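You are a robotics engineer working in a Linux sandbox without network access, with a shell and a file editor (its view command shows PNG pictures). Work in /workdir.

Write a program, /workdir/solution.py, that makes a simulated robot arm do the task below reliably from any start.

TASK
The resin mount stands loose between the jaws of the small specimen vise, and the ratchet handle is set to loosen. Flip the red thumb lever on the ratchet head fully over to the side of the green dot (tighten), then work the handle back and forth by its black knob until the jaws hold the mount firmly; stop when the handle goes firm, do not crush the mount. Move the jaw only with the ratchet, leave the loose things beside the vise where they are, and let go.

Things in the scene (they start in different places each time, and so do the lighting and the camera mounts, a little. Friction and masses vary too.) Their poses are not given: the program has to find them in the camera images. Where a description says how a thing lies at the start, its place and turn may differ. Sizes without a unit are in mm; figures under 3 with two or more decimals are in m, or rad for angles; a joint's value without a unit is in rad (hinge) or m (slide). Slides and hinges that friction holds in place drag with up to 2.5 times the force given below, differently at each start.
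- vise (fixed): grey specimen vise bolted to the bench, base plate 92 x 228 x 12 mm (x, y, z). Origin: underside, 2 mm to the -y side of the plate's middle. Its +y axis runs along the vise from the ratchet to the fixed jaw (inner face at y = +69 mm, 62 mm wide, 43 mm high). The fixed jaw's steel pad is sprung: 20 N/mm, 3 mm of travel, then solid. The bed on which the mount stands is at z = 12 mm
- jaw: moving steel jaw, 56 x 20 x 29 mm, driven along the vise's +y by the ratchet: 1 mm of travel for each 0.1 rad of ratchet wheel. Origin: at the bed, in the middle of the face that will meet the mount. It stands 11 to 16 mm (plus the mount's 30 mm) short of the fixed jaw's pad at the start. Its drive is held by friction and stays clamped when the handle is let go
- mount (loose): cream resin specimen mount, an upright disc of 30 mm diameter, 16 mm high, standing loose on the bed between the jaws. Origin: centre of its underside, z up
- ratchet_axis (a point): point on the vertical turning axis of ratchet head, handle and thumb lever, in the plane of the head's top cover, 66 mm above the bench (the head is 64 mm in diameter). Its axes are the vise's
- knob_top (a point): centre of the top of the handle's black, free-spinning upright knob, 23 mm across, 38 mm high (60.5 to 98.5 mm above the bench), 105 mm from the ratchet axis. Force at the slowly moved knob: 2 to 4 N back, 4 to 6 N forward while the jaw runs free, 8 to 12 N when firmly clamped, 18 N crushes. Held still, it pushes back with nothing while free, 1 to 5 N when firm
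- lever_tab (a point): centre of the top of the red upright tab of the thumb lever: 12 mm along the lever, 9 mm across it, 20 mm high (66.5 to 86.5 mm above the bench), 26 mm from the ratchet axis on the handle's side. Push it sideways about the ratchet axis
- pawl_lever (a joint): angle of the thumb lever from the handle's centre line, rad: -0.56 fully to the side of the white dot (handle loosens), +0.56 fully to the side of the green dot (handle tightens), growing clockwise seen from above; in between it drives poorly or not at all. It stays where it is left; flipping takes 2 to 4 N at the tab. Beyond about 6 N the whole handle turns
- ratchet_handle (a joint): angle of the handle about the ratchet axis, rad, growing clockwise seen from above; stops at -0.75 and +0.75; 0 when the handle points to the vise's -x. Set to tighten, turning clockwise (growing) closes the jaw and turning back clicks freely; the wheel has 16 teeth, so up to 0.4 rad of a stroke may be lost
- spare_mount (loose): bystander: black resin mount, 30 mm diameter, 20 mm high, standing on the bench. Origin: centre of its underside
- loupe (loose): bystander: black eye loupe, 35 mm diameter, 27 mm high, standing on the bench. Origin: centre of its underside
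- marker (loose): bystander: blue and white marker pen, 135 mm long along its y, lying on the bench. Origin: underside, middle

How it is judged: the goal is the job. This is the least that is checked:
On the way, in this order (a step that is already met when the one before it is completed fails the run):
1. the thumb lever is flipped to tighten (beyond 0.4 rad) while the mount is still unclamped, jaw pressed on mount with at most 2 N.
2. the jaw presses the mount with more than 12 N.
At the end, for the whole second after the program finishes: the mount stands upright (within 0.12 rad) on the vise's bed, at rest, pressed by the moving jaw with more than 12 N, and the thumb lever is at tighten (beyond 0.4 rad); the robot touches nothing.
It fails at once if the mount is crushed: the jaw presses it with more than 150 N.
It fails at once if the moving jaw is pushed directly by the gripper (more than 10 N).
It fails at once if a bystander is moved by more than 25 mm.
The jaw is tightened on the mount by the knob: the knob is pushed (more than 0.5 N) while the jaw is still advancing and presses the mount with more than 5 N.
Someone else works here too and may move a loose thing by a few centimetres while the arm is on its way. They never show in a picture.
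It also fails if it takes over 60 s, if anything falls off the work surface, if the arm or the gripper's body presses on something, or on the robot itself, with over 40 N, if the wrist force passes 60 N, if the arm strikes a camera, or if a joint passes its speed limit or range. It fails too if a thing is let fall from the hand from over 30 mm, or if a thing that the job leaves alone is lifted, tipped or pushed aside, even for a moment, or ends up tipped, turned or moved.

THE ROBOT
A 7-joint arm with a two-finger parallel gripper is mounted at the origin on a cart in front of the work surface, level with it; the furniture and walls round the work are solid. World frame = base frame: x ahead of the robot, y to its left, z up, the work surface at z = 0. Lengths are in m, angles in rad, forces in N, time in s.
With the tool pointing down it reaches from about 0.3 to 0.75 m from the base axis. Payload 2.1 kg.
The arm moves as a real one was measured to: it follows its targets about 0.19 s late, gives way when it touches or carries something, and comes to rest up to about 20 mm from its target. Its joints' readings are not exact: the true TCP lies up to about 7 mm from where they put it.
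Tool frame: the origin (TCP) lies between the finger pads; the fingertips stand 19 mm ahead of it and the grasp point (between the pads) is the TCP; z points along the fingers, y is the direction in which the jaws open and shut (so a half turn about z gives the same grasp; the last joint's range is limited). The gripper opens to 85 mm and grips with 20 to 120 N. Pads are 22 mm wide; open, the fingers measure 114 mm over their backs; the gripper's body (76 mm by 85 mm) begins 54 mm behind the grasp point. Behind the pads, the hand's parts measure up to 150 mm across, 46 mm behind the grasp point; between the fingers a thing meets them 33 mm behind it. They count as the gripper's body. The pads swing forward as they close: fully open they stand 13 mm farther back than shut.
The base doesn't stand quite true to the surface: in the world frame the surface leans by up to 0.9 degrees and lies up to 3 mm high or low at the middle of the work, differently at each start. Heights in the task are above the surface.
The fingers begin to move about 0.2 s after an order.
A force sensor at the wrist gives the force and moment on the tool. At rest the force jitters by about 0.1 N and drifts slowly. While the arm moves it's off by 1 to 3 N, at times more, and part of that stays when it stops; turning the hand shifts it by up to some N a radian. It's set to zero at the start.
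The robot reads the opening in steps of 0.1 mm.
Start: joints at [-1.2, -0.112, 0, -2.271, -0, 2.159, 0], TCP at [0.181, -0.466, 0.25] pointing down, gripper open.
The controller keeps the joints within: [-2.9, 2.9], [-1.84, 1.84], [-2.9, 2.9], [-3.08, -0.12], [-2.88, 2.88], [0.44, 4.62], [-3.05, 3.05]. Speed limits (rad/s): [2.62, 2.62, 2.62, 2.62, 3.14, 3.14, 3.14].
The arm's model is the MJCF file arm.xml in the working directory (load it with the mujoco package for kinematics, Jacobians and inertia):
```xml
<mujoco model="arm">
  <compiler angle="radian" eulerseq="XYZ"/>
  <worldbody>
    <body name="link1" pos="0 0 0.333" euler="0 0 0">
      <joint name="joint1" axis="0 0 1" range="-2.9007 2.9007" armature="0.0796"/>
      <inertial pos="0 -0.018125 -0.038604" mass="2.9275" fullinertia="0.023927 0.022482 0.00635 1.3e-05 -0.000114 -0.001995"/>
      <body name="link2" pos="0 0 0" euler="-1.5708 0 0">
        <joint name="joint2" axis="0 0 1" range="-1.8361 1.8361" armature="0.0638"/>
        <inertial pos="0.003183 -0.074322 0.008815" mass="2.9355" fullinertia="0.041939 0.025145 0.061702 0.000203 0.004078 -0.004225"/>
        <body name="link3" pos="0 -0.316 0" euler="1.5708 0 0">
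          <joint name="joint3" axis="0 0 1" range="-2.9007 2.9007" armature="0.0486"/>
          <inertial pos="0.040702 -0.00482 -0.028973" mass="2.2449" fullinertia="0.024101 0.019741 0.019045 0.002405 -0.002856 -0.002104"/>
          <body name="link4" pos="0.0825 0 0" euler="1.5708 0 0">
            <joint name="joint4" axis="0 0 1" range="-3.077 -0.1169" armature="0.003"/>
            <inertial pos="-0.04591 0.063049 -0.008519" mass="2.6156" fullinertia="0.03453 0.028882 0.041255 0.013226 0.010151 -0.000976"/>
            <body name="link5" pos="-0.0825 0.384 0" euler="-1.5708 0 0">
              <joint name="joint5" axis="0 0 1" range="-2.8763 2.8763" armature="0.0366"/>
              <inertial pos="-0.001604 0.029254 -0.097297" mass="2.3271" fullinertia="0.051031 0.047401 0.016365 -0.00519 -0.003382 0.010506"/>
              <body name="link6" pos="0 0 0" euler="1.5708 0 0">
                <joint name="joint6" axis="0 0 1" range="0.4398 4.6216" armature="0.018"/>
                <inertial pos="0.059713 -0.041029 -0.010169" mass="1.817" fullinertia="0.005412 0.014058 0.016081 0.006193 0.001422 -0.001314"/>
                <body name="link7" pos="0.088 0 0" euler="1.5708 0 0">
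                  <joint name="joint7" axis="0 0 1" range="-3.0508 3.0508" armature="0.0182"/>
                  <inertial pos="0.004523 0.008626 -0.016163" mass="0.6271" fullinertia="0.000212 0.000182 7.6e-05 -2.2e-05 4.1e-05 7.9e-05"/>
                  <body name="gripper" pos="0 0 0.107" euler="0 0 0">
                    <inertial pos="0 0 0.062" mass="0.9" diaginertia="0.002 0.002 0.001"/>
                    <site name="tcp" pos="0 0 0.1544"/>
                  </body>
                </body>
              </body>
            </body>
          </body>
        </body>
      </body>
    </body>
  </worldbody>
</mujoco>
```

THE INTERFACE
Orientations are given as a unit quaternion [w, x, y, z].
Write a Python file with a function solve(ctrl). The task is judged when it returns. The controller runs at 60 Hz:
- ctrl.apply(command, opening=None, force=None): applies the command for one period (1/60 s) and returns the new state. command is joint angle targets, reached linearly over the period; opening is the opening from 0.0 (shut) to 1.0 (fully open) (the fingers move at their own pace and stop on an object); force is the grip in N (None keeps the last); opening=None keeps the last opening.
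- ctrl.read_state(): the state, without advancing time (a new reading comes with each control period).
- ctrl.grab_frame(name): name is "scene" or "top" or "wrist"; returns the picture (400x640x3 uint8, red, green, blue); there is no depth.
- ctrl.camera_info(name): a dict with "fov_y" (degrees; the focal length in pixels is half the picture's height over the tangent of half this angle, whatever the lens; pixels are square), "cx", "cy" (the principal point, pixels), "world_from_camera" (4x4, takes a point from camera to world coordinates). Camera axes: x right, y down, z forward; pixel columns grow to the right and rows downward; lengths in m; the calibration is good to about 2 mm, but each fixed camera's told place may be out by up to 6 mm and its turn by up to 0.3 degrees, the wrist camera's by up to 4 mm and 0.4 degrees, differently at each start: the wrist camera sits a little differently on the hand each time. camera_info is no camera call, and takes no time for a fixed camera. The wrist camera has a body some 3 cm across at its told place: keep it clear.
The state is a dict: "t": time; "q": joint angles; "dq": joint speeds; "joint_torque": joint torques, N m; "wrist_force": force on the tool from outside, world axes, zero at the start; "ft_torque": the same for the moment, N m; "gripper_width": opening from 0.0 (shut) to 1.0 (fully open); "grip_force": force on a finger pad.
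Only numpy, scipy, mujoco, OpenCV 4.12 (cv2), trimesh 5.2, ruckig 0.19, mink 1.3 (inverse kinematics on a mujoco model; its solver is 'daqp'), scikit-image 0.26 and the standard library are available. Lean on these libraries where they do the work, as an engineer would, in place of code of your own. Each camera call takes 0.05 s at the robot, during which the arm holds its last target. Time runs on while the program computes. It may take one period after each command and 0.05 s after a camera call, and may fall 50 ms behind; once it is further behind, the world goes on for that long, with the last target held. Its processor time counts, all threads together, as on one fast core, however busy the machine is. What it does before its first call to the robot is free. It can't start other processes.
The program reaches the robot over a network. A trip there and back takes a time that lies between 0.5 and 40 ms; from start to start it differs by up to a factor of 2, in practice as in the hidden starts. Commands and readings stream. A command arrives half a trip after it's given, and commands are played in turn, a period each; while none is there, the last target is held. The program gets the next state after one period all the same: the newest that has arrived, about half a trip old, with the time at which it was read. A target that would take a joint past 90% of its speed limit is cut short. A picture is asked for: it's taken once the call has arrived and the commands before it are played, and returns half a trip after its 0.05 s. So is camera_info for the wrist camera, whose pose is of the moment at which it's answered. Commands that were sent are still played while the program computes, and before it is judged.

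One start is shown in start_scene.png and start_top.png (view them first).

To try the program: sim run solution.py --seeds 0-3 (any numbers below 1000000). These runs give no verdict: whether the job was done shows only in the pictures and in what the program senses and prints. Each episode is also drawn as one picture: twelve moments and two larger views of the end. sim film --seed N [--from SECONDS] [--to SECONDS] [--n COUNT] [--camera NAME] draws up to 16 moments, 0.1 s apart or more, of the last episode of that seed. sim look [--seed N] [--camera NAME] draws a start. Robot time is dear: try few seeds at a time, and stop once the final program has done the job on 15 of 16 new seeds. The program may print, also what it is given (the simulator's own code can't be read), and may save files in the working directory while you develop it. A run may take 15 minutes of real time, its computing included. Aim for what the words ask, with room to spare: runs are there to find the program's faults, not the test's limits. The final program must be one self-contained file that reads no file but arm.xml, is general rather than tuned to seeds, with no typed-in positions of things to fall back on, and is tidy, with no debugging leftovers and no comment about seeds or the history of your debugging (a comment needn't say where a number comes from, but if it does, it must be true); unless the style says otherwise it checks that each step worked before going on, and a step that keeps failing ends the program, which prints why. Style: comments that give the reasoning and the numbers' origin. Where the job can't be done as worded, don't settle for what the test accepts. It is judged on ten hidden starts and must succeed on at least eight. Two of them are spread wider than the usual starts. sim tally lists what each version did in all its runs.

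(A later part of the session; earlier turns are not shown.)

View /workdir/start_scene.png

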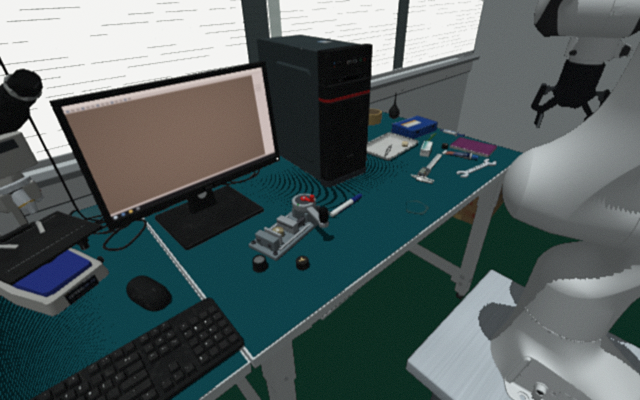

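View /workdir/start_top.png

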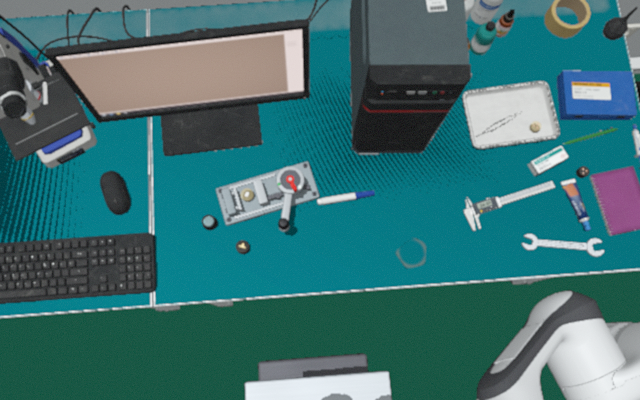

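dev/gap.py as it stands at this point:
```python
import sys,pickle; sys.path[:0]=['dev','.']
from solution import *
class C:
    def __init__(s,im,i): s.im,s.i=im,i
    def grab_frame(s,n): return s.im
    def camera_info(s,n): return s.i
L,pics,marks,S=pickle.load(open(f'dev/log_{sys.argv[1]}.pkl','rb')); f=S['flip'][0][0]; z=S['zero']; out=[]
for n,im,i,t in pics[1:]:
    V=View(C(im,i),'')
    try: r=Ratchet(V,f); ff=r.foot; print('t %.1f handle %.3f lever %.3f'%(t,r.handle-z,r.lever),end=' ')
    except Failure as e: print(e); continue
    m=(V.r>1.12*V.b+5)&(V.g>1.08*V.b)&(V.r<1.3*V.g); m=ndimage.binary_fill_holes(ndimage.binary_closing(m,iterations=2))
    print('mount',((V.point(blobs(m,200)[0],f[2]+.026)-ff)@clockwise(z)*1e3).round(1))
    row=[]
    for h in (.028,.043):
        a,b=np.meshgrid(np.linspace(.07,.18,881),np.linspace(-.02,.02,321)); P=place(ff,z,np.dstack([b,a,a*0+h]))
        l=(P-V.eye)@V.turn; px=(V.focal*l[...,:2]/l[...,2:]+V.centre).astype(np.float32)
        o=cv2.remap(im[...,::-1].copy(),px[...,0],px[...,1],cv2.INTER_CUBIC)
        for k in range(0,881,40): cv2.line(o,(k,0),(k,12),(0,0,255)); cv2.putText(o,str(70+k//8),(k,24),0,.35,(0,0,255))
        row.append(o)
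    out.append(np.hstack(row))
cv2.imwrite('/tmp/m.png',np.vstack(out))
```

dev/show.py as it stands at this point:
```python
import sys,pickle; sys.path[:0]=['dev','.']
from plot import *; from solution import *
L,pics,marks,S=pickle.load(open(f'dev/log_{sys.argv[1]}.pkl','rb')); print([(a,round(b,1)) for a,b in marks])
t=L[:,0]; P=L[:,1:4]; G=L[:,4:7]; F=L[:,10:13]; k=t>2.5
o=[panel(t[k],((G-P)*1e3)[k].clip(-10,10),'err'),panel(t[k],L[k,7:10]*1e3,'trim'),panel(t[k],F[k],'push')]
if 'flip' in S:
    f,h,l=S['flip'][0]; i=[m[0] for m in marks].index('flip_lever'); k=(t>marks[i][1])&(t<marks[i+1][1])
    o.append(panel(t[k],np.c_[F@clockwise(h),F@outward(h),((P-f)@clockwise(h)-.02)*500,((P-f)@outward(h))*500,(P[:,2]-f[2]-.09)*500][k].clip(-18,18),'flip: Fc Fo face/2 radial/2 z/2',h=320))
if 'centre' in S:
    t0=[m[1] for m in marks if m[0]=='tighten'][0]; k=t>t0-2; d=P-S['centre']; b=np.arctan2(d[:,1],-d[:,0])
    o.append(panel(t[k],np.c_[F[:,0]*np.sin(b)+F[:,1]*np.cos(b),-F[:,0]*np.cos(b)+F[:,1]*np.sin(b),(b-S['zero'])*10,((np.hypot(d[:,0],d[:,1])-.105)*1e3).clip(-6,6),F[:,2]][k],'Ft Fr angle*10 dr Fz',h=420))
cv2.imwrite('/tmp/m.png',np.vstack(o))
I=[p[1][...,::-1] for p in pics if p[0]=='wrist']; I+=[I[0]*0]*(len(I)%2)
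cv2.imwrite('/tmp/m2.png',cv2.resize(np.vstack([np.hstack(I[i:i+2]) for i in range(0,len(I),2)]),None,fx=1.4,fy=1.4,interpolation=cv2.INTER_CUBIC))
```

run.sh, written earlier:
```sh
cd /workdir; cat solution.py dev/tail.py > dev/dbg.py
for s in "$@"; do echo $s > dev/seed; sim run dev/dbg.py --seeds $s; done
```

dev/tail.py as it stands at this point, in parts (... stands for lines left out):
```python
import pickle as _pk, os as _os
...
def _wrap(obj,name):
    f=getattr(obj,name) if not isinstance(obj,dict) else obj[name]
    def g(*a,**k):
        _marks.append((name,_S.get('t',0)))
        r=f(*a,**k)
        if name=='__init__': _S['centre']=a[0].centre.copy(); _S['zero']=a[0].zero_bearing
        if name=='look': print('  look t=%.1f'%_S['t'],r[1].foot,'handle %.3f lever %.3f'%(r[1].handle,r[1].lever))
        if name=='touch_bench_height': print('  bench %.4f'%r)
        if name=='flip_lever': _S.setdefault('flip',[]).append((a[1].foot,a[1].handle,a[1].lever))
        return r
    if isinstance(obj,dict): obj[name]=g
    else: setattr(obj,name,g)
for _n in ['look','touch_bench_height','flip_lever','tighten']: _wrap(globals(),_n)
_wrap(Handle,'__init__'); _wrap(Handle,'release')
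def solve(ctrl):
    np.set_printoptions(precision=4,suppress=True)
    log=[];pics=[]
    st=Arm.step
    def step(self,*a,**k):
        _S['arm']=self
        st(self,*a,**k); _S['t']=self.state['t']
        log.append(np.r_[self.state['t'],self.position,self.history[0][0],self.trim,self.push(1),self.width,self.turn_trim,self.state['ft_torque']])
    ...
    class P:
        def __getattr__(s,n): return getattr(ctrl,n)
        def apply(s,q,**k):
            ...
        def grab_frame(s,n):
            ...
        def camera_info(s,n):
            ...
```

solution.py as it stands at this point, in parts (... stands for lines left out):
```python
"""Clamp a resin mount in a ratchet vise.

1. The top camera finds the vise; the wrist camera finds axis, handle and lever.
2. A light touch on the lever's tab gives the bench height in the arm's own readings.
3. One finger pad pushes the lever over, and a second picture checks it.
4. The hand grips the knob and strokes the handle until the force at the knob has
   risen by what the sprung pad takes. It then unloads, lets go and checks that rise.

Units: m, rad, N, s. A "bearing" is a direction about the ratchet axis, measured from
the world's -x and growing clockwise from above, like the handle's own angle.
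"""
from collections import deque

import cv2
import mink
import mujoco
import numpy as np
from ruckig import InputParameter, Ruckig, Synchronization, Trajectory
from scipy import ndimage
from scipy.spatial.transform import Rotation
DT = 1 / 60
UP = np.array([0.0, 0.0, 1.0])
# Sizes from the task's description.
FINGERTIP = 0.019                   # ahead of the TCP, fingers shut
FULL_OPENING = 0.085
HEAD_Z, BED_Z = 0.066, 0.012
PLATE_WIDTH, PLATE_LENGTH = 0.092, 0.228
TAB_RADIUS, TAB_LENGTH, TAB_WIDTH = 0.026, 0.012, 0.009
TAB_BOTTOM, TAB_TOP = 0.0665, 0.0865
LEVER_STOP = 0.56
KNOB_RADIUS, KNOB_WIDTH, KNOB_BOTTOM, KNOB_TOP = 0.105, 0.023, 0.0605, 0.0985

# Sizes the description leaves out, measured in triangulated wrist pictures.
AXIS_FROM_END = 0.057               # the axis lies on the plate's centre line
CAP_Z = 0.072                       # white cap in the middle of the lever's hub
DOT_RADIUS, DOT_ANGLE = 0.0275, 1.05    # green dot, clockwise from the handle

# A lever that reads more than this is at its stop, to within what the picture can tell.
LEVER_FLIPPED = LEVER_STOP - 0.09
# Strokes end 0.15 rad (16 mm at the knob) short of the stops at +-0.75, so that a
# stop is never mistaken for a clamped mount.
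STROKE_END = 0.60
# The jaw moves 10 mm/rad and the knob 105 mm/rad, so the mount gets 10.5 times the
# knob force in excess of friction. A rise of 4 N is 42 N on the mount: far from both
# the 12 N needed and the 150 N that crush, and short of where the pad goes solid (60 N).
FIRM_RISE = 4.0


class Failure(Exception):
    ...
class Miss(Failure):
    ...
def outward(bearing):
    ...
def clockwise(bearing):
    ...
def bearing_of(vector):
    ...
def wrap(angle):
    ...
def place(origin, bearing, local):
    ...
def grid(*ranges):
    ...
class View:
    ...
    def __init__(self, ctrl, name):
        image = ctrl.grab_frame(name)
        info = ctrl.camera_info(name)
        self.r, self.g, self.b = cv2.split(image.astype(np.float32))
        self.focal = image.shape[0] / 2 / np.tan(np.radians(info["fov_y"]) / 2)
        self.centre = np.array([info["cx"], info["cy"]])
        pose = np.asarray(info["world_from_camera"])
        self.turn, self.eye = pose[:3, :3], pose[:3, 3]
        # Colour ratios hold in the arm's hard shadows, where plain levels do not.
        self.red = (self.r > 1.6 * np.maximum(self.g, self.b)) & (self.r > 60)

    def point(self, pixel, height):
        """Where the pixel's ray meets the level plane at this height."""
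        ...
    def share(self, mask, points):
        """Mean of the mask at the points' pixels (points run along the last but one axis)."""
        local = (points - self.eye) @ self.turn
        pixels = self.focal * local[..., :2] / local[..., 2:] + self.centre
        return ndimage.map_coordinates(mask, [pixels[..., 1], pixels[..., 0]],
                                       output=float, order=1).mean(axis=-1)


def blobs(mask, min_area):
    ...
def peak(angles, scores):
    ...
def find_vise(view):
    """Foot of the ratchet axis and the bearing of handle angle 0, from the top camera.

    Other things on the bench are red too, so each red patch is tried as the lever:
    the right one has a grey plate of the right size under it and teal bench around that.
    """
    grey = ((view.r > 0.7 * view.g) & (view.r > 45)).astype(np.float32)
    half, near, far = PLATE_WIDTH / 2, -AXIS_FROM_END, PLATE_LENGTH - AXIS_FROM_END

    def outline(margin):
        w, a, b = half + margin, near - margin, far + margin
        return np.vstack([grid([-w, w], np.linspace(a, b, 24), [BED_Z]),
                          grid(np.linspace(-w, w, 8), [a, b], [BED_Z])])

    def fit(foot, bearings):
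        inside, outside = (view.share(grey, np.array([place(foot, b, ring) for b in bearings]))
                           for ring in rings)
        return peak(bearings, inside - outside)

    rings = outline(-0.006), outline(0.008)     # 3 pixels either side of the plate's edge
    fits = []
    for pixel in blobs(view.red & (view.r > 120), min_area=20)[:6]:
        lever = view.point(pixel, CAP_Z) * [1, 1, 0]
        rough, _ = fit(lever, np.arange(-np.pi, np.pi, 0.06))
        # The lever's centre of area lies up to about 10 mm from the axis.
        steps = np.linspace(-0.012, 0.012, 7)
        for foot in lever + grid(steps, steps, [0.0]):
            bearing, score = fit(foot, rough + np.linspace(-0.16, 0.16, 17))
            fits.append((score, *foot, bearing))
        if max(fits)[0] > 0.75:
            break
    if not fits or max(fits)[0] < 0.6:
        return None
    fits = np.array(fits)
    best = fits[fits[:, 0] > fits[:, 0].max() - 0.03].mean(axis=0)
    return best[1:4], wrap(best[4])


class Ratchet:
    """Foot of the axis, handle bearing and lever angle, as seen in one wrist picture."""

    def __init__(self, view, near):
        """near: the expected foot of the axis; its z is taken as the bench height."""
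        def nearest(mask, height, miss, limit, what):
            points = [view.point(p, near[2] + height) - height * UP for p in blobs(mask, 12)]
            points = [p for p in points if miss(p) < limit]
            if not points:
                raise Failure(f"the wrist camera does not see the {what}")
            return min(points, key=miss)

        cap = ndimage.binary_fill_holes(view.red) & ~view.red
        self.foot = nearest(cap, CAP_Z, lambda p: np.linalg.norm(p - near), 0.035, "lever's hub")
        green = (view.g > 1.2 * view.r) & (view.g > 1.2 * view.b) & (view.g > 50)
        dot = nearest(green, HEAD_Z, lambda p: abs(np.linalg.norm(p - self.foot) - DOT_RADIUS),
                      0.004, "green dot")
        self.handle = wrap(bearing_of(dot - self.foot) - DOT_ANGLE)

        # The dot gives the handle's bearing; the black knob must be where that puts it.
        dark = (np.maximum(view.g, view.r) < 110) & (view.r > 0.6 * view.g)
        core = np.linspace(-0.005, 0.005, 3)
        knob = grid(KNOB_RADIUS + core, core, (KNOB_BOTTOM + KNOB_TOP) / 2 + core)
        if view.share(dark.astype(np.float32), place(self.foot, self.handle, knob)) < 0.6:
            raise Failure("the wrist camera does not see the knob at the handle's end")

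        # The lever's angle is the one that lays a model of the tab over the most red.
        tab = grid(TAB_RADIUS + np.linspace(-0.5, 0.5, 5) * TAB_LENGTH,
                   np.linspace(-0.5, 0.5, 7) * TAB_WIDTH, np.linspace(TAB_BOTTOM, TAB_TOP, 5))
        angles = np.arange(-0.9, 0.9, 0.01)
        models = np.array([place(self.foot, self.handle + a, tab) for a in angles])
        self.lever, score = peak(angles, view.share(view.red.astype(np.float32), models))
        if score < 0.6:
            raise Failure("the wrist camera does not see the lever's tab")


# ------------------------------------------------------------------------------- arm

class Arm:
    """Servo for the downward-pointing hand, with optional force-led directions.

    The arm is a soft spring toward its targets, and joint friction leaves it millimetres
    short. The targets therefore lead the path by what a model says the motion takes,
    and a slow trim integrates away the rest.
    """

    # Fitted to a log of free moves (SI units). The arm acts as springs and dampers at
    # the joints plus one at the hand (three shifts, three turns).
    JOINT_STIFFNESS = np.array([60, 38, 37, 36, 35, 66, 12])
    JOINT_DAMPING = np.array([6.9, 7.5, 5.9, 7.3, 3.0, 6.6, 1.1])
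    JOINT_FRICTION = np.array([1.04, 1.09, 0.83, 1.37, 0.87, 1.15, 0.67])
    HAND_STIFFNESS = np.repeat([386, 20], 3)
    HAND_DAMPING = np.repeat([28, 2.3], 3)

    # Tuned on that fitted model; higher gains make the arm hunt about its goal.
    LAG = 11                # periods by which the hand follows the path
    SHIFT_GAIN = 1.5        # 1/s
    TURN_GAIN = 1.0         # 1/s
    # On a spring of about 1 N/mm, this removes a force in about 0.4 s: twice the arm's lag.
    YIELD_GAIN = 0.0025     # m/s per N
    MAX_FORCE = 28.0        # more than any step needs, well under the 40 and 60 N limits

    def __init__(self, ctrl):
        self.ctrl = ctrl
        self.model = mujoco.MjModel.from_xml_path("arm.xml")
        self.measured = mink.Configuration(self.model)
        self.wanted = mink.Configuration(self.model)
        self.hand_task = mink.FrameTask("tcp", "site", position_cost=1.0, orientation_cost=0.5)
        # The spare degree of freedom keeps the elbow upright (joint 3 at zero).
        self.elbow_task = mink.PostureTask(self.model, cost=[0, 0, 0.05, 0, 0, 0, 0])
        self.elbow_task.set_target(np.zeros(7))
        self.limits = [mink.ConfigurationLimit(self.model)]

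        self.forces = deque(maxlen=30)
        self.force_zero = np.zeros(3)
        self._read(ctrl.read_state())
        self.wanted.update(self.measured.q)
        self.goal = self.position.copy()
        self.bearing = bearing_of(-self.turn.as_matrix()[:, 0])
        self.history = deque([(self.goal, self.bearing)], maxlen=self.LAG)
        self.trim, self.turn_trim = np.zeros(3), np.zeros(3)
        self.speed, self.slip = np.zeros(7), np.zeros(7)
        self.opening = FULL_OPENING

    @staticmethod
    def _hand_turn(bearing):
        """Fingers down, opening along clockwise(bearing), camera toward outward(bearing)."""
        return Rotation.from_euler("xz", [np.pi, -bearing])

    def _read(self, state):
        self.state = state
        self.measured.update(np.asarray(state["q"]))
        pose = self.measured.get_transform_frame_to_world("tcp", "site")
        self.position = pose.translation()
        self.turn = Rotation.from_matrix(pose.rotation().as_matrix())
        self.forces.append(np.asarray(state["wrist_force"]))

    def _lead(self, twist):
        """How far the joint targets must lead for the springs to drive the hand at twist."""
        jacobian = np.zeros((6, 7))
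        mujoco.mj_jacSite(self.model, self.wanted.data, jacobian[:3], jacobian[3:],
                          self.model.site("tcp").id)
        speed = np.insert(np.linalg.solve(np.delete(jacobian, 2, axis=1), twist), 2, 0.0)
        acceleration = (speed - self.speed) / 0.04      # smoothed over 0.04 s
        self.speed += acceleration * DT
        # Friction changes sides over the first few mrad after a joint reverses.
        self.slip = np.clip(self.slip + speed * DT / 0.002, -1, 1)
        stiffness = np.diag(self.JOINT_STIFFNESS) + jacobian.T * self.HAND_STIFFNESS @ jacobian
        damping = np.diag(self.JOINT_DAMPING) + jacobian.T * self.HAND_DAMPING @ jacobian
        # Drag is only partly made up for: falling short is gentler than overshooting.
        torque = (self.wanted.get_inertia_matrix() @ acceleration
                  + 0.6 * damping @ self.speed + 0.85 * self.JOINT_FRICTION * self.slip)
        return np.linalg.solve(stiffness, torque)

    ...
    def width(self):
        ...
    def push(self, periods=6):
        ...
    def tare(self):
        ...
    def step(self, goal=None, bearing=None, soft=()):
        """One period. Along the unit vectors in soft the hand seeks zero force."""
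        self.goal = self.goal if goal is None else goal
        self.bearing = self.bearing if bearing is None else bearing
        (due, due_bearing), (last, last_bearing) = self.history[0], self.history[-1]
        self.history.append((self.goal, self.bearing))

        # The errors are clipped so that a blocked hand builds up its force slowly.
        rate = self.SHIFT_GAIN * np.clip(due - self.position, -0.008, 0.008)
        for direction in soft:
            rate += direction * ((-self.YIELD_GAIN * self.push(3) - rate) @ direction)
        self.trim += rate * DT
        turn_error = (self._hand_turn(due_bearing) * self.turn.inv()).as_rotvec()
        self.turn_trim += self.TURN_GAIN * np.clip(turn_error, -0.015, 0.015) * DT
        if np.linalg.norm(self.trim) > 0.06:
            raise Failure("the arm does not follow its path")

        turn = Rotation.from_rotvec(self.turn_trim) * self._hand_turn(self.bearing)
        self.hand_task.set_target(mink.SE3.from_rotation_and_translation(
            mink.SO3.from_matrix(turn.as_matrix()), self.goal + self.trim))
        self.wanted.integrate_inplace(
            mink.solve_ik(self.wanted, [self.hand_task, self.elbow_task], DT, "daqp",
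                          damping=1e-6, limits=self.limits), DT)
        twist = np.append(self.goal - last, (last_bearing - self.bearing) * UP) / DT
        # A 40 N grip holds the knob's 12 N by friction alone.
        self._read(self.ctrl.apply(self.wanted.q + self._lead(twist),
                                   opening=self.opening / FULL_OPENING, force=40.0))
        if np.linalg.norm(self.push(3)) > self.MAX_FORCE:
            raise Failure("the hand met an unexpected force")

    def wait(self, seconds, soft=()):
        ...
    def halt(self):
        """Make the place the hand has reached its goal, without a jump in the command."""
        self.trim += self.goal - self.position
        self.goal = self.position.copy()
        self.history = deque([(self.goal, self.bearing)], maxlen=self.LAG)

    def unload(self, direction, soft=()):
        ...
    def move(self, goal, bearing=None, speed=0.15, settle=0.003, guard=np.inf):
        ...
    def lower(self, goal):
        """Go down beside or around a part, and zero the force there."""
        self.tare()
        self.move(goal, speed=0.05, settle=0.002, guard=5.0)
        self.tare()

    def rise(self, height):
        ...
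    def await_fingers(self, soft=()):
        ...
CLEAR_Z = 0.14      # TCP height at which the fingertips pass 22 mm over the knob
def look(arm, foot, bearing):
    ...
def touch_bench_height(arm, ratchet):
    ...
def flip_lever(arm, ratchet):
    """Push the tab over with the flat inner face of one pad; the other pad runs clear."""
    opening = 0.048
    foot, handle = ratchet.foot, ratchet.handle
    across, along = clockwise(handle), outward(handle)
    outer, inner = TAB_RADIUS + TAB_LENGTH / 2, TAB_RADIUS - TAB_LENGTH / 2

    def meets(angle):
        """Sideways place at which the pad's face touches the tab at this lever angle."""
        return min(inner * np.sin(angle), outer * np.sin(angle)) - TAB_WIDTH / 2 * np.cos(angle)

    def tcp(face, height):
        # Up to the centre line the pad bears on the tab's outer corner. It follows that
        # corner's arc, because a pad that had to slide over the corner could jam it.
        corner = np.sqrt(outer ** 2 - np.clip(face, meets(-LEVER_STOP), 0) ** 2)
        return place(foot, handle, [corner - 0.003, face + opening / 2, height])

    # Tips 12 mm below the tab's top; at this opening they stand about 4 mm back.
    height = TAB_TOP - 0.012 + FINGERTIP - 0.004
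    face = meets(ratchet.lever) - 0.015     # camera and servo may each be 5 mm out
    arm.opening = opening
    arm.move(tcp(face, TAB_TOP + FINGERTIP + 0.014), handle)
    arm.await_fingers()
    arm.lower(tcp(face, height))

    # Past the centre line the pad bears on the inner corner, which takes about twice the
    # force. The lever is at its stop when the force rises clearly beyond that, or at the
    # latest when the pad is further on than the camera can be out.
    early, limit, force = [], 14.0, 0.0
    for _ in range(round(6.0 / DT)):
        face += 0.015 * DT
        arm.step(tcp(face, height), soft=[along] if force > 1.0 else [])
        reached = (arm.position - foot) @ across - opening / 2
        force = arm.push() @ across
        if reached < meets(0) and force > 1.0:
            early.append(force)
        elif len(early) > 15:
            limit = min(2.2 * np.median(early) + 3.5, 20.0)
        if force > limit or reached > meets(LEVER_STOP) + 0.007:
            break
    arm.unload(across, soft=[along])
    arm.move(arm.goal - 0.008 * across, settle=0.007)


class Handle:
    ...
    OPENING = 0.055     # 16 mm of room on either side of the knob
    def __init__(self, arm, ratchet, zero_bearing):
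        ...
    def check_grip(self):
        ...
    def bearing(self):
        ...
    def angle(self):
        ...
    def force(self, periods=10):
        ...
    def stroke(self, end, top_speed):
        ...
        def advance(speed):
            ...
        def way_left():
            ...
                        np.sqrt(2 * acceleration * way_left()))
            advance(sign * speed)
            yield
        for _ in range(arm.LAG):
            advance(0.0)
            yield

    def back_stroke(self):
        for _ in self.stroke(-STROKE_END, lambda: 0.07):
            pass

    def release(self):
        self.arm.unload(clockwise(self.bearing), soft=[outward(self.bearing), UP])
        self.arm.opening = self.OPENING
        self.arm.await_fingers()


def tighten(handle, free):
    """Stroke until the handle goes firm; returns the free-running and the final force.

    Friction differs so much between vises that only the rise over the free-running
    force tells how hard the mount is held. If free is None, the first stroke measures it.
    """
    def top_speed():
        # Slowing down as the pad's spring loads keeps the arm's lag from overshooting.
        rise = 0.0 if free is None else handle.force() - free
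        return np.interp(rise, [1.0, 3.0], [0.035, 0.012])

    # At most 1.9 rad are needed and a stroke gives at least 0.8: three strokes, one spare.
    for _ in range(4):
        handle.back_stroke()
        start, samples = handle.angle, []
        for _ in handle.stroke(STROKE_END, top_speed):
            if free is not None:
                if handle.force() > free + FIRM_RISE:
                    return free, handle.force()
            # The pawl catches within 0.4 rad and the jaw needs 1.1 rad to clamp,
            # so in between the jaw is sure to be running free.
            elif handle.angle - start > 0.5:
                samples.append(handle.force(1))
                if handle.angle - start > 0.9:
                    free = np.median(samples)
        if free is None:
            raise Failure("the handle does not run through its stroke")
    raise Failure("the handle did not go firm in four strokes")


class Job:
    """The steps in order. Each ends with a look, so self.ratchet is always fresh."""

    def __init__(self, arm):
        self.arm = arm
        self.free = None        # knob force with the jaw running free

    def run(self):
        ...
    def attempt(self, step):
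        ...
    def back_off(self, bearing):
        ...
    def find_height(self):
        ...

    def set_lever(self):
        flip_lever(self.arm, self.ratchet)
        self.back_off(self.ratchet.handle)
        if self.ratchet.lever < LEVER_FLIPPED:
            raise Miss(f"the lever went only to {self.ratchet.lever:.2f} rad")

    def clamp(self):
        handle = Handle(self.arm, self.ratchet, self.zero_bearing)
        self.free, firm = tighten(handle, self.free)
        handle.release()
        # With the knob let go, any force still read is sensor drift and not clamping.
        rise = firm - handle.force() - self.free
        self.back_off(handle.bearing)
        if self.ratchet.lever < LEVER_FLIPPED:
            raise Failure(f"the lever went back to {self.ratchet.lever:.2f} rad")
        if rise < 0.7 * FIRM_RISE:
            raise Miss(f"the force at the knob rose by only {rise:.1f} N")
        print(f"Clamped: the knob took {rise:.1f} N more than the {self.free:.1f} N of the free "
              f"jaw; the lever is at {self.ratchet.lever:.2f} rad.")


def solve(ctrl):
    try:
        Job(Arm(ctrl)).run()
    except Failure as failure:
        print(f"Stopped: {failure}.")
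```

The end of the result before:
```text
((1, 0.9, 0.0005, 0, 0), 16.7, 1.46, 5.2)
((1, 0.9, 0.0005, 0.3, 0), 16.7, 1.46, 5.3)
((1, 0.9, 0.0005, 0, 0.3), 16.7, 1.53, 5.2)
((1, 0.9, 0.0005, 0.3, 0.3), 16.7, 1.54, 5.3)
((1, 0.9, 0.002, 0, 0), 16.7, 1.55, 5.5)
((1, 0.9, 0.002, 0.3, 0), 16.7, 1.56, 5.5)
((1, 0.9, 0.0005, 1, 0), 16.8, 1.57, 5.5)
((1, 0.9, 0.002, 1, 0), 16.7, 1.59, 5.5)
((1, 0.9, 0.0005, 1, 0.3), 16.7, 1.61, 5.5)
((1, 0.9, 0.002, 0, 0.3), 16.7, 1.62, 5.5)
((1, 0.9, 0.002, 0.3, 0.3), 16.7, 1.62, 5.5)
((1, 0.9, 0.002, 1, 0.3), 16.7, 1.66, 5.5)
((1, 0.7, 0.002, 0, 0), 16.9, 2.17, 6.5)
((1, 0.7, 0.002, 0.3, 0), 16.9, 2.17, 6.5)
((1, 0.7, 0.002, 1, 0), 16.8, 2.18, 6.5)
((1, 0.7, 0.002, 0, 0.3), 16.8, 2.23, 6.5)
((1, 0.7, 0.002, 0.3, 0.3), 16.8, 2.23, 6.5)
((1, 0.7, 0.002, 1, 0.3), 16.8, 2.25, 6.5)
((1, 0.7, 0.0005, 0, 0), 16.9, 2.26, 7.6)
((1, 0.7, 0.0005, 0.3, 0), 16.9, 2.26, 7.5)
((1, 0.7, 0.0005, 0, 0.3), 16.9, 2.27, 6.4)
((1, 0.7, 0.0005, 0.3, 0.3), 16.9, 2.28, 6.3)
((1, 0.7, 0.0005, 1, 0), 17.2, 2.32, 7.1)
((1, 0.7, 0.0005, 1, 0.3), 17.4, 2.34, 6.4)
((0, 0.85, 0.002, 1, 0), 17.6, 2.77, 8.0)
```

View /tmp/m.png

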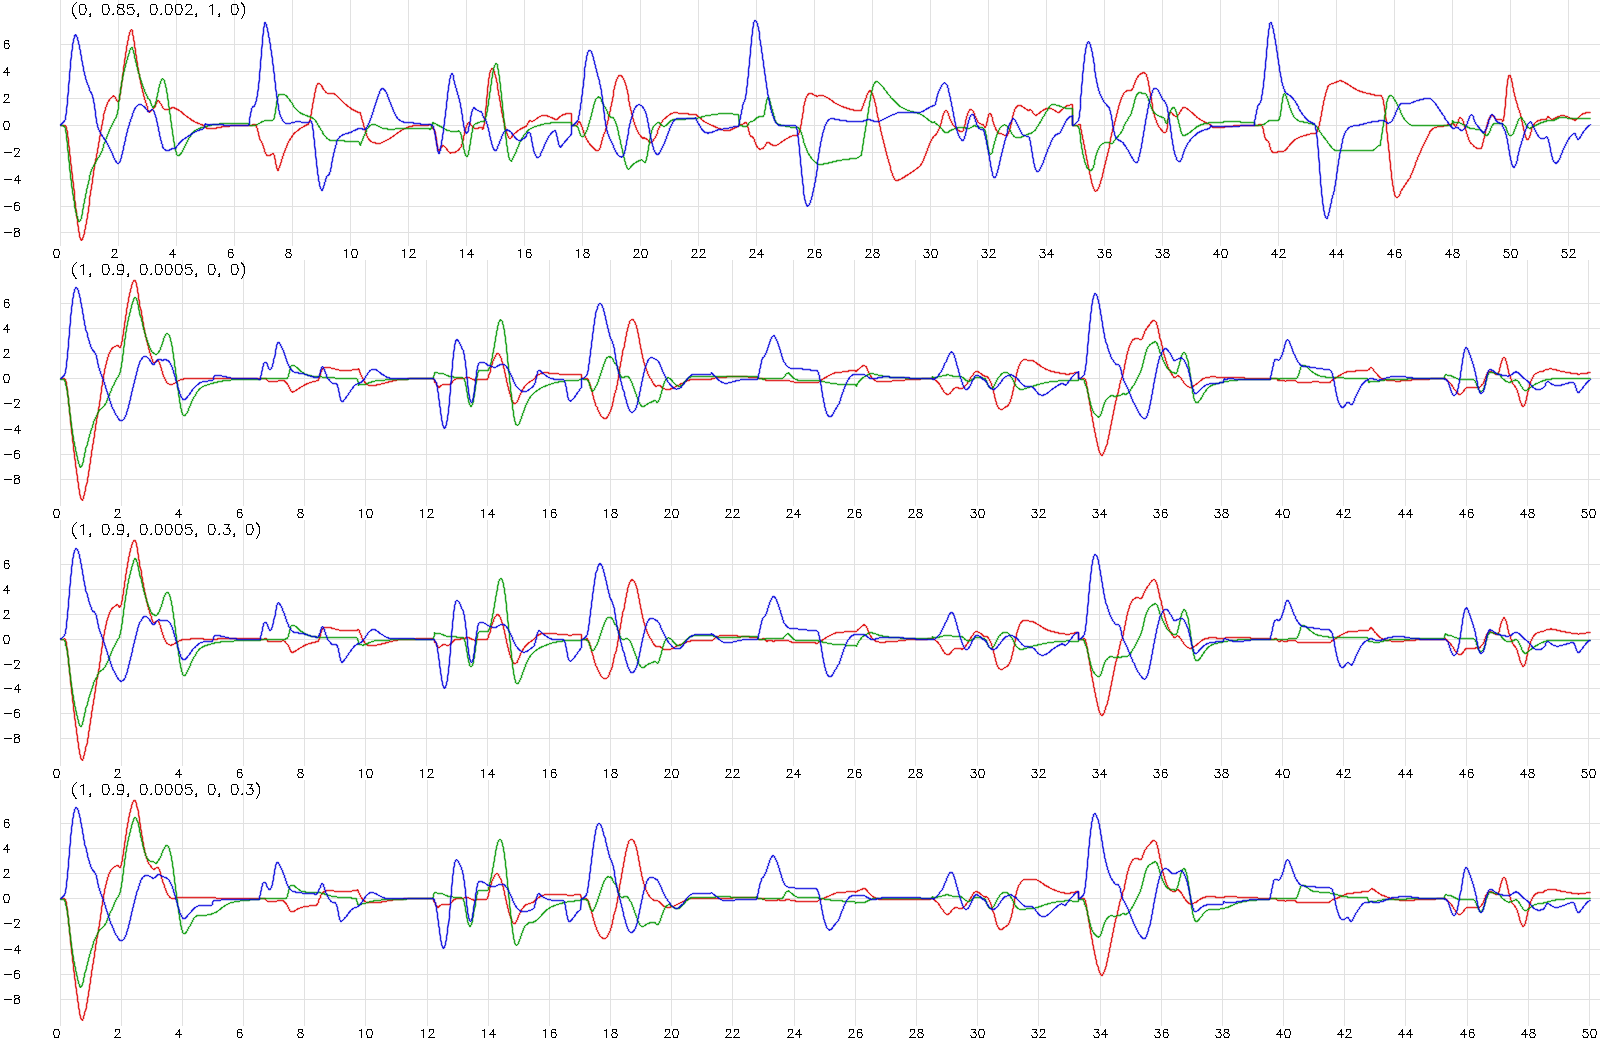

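```bash
cd /workdir; python - <<'E'
s=open('solution.py').read()
def rep(a,b):
    global s
    assert s.count(a)==1,a
    s=s.replace(a,b)
rep("[60, 38, 37, 36, 35, 66, 12]","[86, 50, 29, 38, 48, 40, 14]")
rep("[6.9, 7.5, 5.9, 7.3, 3.0, 6.6, 1.1]","[9.6, 8.8, 1.6, 6.6, 5.9, 3.2, 1.4]")
rep("[1.04, 1.09, 0.83, 1.37, 0.87, 1.15, 0.67]","[1.27, 1.37, 0.77, 1.11, 1.10, 1.11, 0.67]")
rep("[386, 20]","[289, 17]"); rep("[28, 2.3]","[23, 2.1]"); rep("Fitted to a log of free moves","Fitted to logs of free moves")
rep("0.85 * self.JOINT_F","0.9 * self.JOINT_F"); rep("DT / 0.002, -1","DT / 0.001, -1"); rep("first few mrad","first 2 mrad")
rep("    SHIFT_GAIN = 1.5        # 1/s\n    TURN_GAIN = 1.0         # 1/s\n","    TRIM_GAIN = 1.5         # 1/s\n"); rep("self.SHIFT_GAIN","self.TRIM_GAIN")
rep("higher gains make","a higher gain makes")
rep('''        turn_error = (self._hand_turn(due_bearing) * self.turn.inv()).as_rotvec()
        self.turn_trim += self.TURN_GAIN * np.clip(turn_error, -0.015, 0.015) * DT
''','')
rep("The errors are clipped","The error is clipped")
rep("        turn = Rotation.from_rotvec(self.turn_trim) * self._hand_turn(self.bearing)\n","        # Fingers down, opening along clockwise(bearing), camera toward outward(bearing).\n        turn = mink.SO3.from_rpy_radians(np.pi, 0.0, -self.bearing)\n")
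rep('''mink.SE3.from_rotation_and_translation(
            mink.SO3.from_matrix(turn.as_matrix()), self.goal + self.trim))''','''
            mink.SE3.from_rotation_and_translation(turn, self.goal + self.trim))''')
a=s.index("    @staticmethod\n    def _hand_turn"); b=s.index("    def _read(")
s=s[:a]+s[b:]
rep("self.turn = Rotation.from_matrix(pose.rotation().as_matrix())","self.turn = pose.rotation().as_matrix()")
rep("self.turn.as_matrix()[:, 0]","self.turn[:, 0]")
rep("        self.trim, self.turn_trim = np.zeros(3), np.zeros(3)\n","        self.trim = np.zeros(3)\n")
s=s.replace("deque([(self.goal, self.bearing)], maxlen","deque([self.goal], maxlen")
rep('''        self.goal = self.goal if goal is None else goal
        self.bearing = self.bearing if bearing is None else bearing
        (due, due_bearing), (last, last_bearing) = self.history[0], self.history[-1]
        self.history.append((self.goal, self.bearing))
''','''        goal = self.goal if goal is None else goal
        bearing = self.bearing if bearing is None else bearing
        twist = np.append(goal - self.goal, (self.bearing - bearing) * UP) / DT
        self.goal, self.bearing = goal, bearing
        due = self.history[0]
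        self.history.append(goal)
''')
rep("        twist = np.append(self.goal - last, (last_bearing - self.bearing) * UP) / DT\n","")
# vision
rep('''        self.red = (self.r > 1.6 * np.maximum(self.g, self.b)) & (self.r > 60)
''','''        self.red = (self.r > 1.6 * np.maximum(self.g, self.b)) & (self.r > 60)
        self.green = (self.g > 1.2 * np.maximum(self.r, self.b)) & (self.g > 50)
        self.not_bench = self.r > 0.7 * self.g      # the teal bench has next to no red
''')
rep("((view.r > 0.7 * view.g) & (view.r > 45))","(view.not_bench & (view.r > 45))")
rep('''        green = (view.g > 1.2 * view.r) & (view.g > 1.2 * view.b) & (view.g > 50)
        dot = nearest(green, HEAD_Z, lambda p: abs(np.linalg.norm(p - self.foot) - DOT_RADIUS),
                      0.004, "green dot")''','''        dot = nearest(view.green, HEAD_Z,
                      lambda p: abs(np.linalg.norm(p - self.foot) - DOT_RADIUS), 0.004, "green dot")''')
rep('''        # The dot gives the handle's bearing; the black knob must be where that puts it.
        dark = (np.maximum(view.g, view.r) < 110) & (view.r > 0.6 * view.g)
''','''        # The dot gives the handle's bearing; the knob must hide the bench where that puts
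        # it. Darkness is no test for the knob: a highlight can turn its top light grey.
''')
rep("view.share(dark.astype(np.float32), place","view.share(view.not_bench, place")
rep("view.red.astype(np.float32), models","view.red, models")
rep("grey = (view.not_bench & (view.r > 45)).astype(np.float32)","grey = view.not_bench & (view.r > 45)")
rep("map_coordinates(mask, [","map_coordinates(mask.view(np.uint8), [")
# strokes
a=s.index("# Strokes end 0.15"); b=s.index("# The jaw moves 10")
s=s[:a]+'''# The handle's stops are at +-0.75. The forward end keeps further off, as a stop there
# would feel like a clamped mount. Less about 0.1 rad of give in arm and grip, a stroke
# still spans three teeth (1.18 rad).
STROKE_BACK, STROKE_FORWARD = -0.70, 0.65
'''+s[b:]
rep("self.stroke(-STROKE_END, lambda: 0.07)","self.stroke(STROKE_BACK, lambda: 0.08)"); rep("stroke(STROKE_END,","stroke(STROKE_FORWARD,")
rep("[0.035, 0.012]","[0.04, 0.012]")
# flip
a=s.index("    # Past the centre line the pad"); b=s.index("    arm.unload(across")
s=s[:a]+'''    # Travel is counted from first contact, which takes out the camera's error. In its last
    # 6 mm, 2 N more than the flip has taken so far means that the lever is at its stop.
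    # If the handle turns too easily for that, 4 mm of extra travel end the push instead.
    way = meets(LEVER_STOP) - meets(ratchet.lever)
    contact, most, force = face, 0.0, 0.0
    for _ in range(round(5.0 / DT)):
        face += 0.018 * DT
        arm.step(tcp(face, height), soft=[along] if force > 1.0 else [])
        reached = (arm.position - foot) @ across - opening / 2
        force = arm.push() @ across
        if most < 1.5 and reached < meets(ratchet.lever) + 0.008:
            contact = reached
        if reached - contact < way - 0.006:
            most = max(most, force)
        if force > min(max(most, 4.0) + 2.0, 20.0) or reached - contact > way + 0.004:
            break
'''+s[b:]
open('solution.py','w').write(s)
s=open('dev/tail.py').read()
s=s.replace("self.history[0][0]","self.history[0]").replace("self.turn_trim,","")
open('dev/tail.py','w').write(s)
E
python dev/gap.py 5; bash dev/run.sh 5 3; python dev/show.py 5
```

View /tmp/m.png

```text
t 2.4 handle 0.240 lever -0.520 mount 101.5
t 3.5 handle 0.252 lever -0.530 mount 102.2
t 21.0 handle 0.538 lever 0.545 mount 102.2
t 22.2 handle 0.541 lever 0.545 mount 102.4
t 23.3 handle 0.559 lever 0.520 mount 102.0
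t 49.5 handle 0.029 lever 0.550 mount 112.2
t 50.7 handle 0.032 lever 0.560 mount 111.6
seed 5: ran (38.0 s)
  peaks (forces smoothed over 0.04 s; joint_speed as a share of its limit): {'wrist_N': 8.86, 'joint_speed': 0.33}
  printed:
      look t=2.4 [ 0.5105 -0.1759  0.    ] handle 0.391 lever -0.520
      bench -0.0004
      look t=17.2 [ 0.5109 -0.176  -0.0004] handle 0.397 lever 0.545
      look t=36.6 [ 0.5105 -0.1761 -0.0004] handle 0.170 lever 0.550
    Clamped: the knob took 4.1 N more than the 4.8 N of the free jaw; the lever is at 0.55 rad.
seed 5 drawn, picture: /workdir/pics/film_9_5.png
1 run
seed 3: ran (38.08 s)
  peaks (forces smoothed over 0.04 s; joint_speed as a share of its limit): {'wrist_N': 9.34, 'joint_speed': 0.32}
  printed:
      look t=2.6 [ 0.5624 -0.0779  0.    ] handle 0.240 lever -0.510
      bench 0.0005
      look t=17.1 [ 0.5619 -0.0782  0.0005] handle 0.243 lever 0.545
      look t=36.7 [ 0.5621 -0.0784  0.0005] handle 0.231 lever 0.550
    Clamped: the knob took 4.2 N more than the 5.0 N of the free jaw; the lever is at 0.55 rad.
seed 3 drawn, picture: /workdir/pics/film_10_3.png
1 run
[('look', 0), ('touch_bench_height', 2.4), ('flip_lever', 6.8), ('look', 16.2), ('__init__', 17.2), ('tighten', 21.1), ('release', 31.6), ('look', 35.2)]
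```

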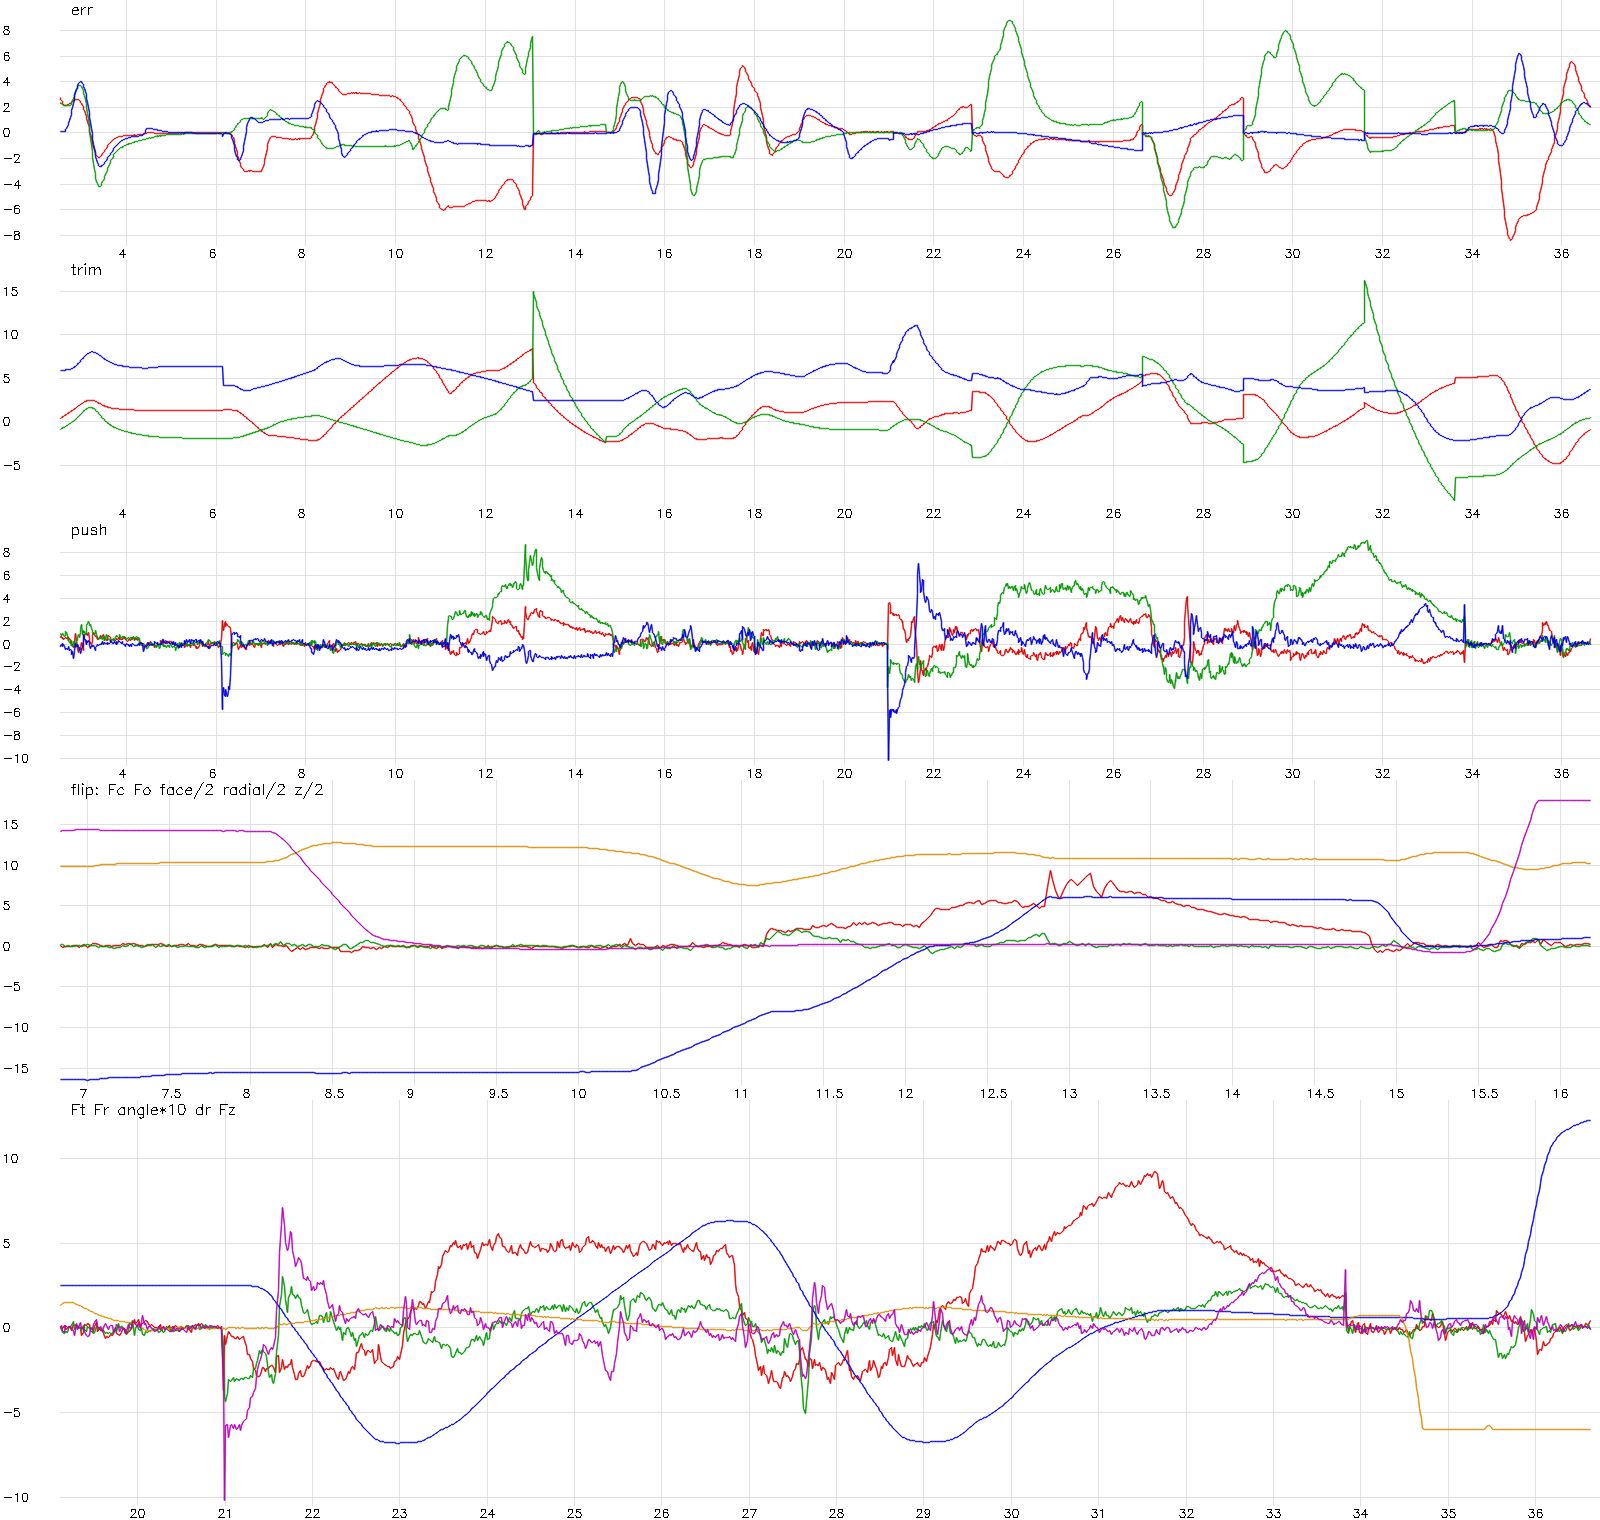

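```bash
cd /workdir; python - <<'E'
s=open('solution.py').read()
def rep(a,b):
    global s
    assert s.count(a)==1,a
    s=s.replace(a,b)
rep("[corner - 0.003, face","[corner - 0.001, face")
rep("speed=0.05, settle=0.002, guard","speed=0.05, settle=0.003, guard")
rep('''    def back_stroke(self):
        for _ in self.stroke(STROKE_BACK, lambda: 0.08):
            pass
''','''    def back_stroke(self):
        """Turn back over the clicking pawl; returns the handle's own drag."""
        drag = [-self.force() for _ in self.stroke(STROKE_BACK, lambda: 0.08)]
        return np.percentile(drag, 80)      # the arm takes a while to build up the force
''')
a=s.index("def tighten(handle, free):"); b=s.index("class Job:")
s=s[:a]+s[b:]
rep("        self.free = None        # knob force with the jaw running free","        self.free = np.inf      # force at the knob with the jaw running free")
a=s.index("    def clamp(self):"); b=s.index("def solve(ctrl)")
s=s[:a]+'''    def tighten(self, handle):
        """Stroke until the handle goes firm; returns the force then, or None if it never does.

        Friction differs from start to start, so it is the rise over the free-running
        force that tells how hard the mount is held.
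        """
        def top_speed():
            # Slowing down as the pad's spring loads keeps the lagging arm from overshooting.
            return np.interp(handle.force() - self.free, [1.0, 3.0], [0.04, 0.012])

        # At most 1.9 rad are needed and a stroke gives at least 0.8: three strokes, one spare.
        for stroke in range(4):
            drag = handle.back_stroke()
            if stroke == 0:
                # Until it is measured, a bound: forward takes at most 4 N more than back.
                self.free = min(self.free, drag + 5.0)
            start, samples = handle.angle, []
            for _ in handle.stroke(STROKE_FORWARD, top_speed):
                if handle.force() > self.free + FIRM_RISE:
                    return handle.force()
                # The pawl catches within 0.4 rad and the jaw needs 1.1 rad to clamp,
                # so in between the first stroke is sure to be running free.
                if stroke == 0 and 0.5 < handle.angle - start < 0.9:
                    samples.append(handle.force(1))
                elif samples:
                    self.free, samples = min(self.free, np.median(samples)), []
        return None

    def clamp(self):
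        handle = Handle(self.arm, self.ratchet, self.zero_bearing)
        firm = self.tighten(handle)
        handle.release()
        drift = handle.force()      # with the knob let go, what is still read is sensor error
        self.back_off(handle.bearing)
        if firm is None:
            raise Failure("the handle did not go firm in four strokes")
        rise = firm - drift - self.free
        if rise < 0.7 * FIRM_RISE:
            raise Miss(f"the force at the knob rose by only {rise:.1f} N")
        if self.ratchet.lever < LEVER_FLIPPED:
            raise Failure(f"the lever went back to {self.ratchet.lever:.2f} rad")
        gap = mount_gap(self.view, self.ratchet.foot, self.zero_bearing)
        if gap is None or gap > 0.002:
            raise Failure("the handle went firm, but the mount is not seen against the pad")
        print(f"Clamped: the knob took {rise:.1f} N more than the {self.free:.1f} N of the free "
              f"jaw, the mount is {-gap * 1e3:.0f} mm into the pad and the lever is at "
              f"{self.ratchet.lever:.2f} rad.")


'''+s[b:]
rep('''# ------------------------------------------------------------------------------- arm
''','''def mount_gap(view, foot, zero_bearing):
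    """Gap between the mount and the unloaded pad (negative when pressed in), or None."""
    # The mount is the disc that is yellower than the steel around it, whatever the light.
    yellow = (np.minimum(view.r, view.g) - view.b) / (view.g + 1)
    turns = np.linspace(0, 2 * np.pi, 24, endpoint=False)
    circle = np.stack([np.cos(turns), np.sin(turns), np.zeros_like(turns)], axis=-1)
    touching = PAD_FROM_AXIS - MOUNT_RADIUS
    spots = grid(np.arange(-0.024, 0.025, 0.002), touching + np.arange(-0.018, 0.008, 0.001),
                 [MOUNT_TOP])
    inside, outside = (view.share(yellow.clip(0), place(foot, zero_bearing, spots[:, None] + ring))
                       for ring in ((MOUNT_RADIUS - 0.002) * circle, (MOUNT_RADIUS + 0.002) * circle))
    contrast = inside - outside
    if contrast.max() < 0.05:
        return None
    return touching - spots[contrast > 0.93 * contrast.max(), 1].mean()


# ------------------------------------------------------------------------------- arm
''')
rep("map_coordinates(mask.view(np.uint8), [","map_coordinates(mask.astype(np.float32), [")
rep("LEVER_STOP = 0.56\n","LEVER_STOP = 0.56\nMOUNT_RADIUS, MOUNT_TOP = 0.015, BED_Z + 0.016\n")
rep("CAP_Z = 0.072 ","PAD_FROM_AXIS = 0.124               # along the vise, to the unloaded pad's face\nCAP_Z = 0.072 ")
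rep("measured in triangulated wrist pictures","measured in wrist pictures")
rep("It then unloads, lets go and checks that rise.","It then unloads and lets go, and a last\n   picture checks lever and mount.")
rep('''    if contrast.max() < 0.05:''','''    if contrast.max() < 0.05:''')
open('solution.py','w').write(s)
s=open('dev/tail.py').read()
s=s.replace(",'tighten']: _wrap(globals(),_n)","]: _wrap(globals(),_n)\n_wrap(Job,'tighten')")
open('dev/tail.py','w').write(s)
E
cat > dev/mg.py <<'E'
import sys,pickle,glob; sys.path[:0]=['dev','.']
import solution; from solution import *
class C:
    def __init__(s,im,i): s.im,s.i=im,i
    def grab_frame(s,n): return s.im
    def camera_info(s,n): return s.i
src=open('solution.py').read().replace("    if contrast.max() < 0.05","    print('(c %.2f)'%contrast.max(),end='')\n    if contrast.max() < 0.05"); exec(src)
for fn in sorted(glob.glob('dev/log_*.pkl')):
    L,pics,marks,S=pickle.load(open(fn,'rb')); f=S['flip'][0][0]; z=S['zero']; print(fn,end=' ')
    for n,im,i,t in pics[1:]:
        V=View(C(im,i),'')
        try: r=Ratchet(V,f); print('%.1f'%(mount_gap(V,r.foot,z)*1e3),end='  ')
        except Failure as e: print(e,end=' ')
    print()
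E
python dev/mg.py
cp dev/tail.py dev/tail_ok.py
cat >> dev/tail.py <<'E'
_fl=flip_lever; _hi=Handle.__init__; _n2=[0,0]
import copy as _c
def flip_lever(arm,r):
    if _n2[0]==0 and open('dev/seed').read().strip()=='2':
        r=_c.copy(r); r.foot=r.foot+0.022*clockwise(r.handle)
    _n2[0]+=1; return _fl(arm,r)
def _h(self,arm,r,z):
    if _n2[1]==0 and open('dev/seed').read().strip()=='4':
        r=_c.copy(r); r.foot=r.foot+0.03*outward(z)
    _n2[1]+=1; return _hi(self,arm,r,z)
Handle.__init__=_h
E
bash dev/run.sh 2 4; cp dev/tail_ok.py dev/tail.py
```

```text
dev/log_0.pkl (c 0.14)9.5  the wrist camera does not see the green dot (c 0.12)10.0  (c 0.13)-2.5  (c 0.18)-5.5  
dev/log_1.pkl (c 0.14)6.2  (c 0.14)7.0  (c 0.17)-2.5  (c 0.18)-3.0  (c 0.18)-3.0  
dev/log_15.pkl (c 0.15)4.5  (c 0.17)5.5  (c 0.18)-4.8  
dev/log_3.pkl (c 0.14)10.5  (c 0.14)10.0  (c 0.12)-4.0  
dev/log_5.pkl (c 0.17)7.0  (c 0.17)6.2  (c 0.17)-2.5  
dev/log_8.pkl (c 0.15)6.0  (c 0.17)6.0  (c 0.18)-3.5  
seed 2: ran (42.32 s)
  peaks (forces smoothed over 0.04 s; joint_speed as a share of its limit): {'wrist_N': 12.22, 'joint_speed': 0.32}
  printed:
      look t=2.9 [ 0.587  -0.0034  0.    ] handle 0.289 lever -0.510
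      bench 0.0024
    Missed: a finger landed on something.
      look t=11.4 [ 0.5857 -0.0029  0.0024] handle 0.291 lever -0.515
      look t=21.4 [ 0.5857 -0.003   0.0024] handle 0.304 lever 0.545
      look t=40.9 [ 0.5858 -0.0032  0.0024] handle 0.265 lever 0.550
    Clamped: the knob took 4.1 N more than the 4.6 N of the free jaw, the mount is 4 mm into the pad and the lever is at 0.55 rad.
seed 2 drawn, picture: /workdir/pics/film_11_2.png
1 run
seed 4: ran (43.48 s, 0.05 s of it while the program computed)
  peaks (forces smoothed over 0.04 s; joint_speed as a share of its limit): {'wrist_N': 9.92, 'joint_speed': 0.33}
  printed:
      look t=2.8 [ 0.6026 -0.0435  0.    ] handle -0.465 lever -0.505
      bench 0.0058
      look t=16.2 [ 0.5991 -0.0437  0.0058] handle -0.469 lever 0.555
    Missed: the knob is not in the grip (opening 0.0 mm).
      look t=23.5 [ 0.5992 -0.0435  0.0058] handle -0.467 lever 0.550
      look t=42.1 [ 0.5995 -0.0433  0.0058] handle -0.040 lever 0.550
    Clamped: the knob took 4.1 N more than the 5.5 N of the free jaw, the mount is 1 mm into the pad and the lever is at 0.55 rad.
seed 4 drawn, picture: /workdir/pics/film_12_4.png
1 run
```

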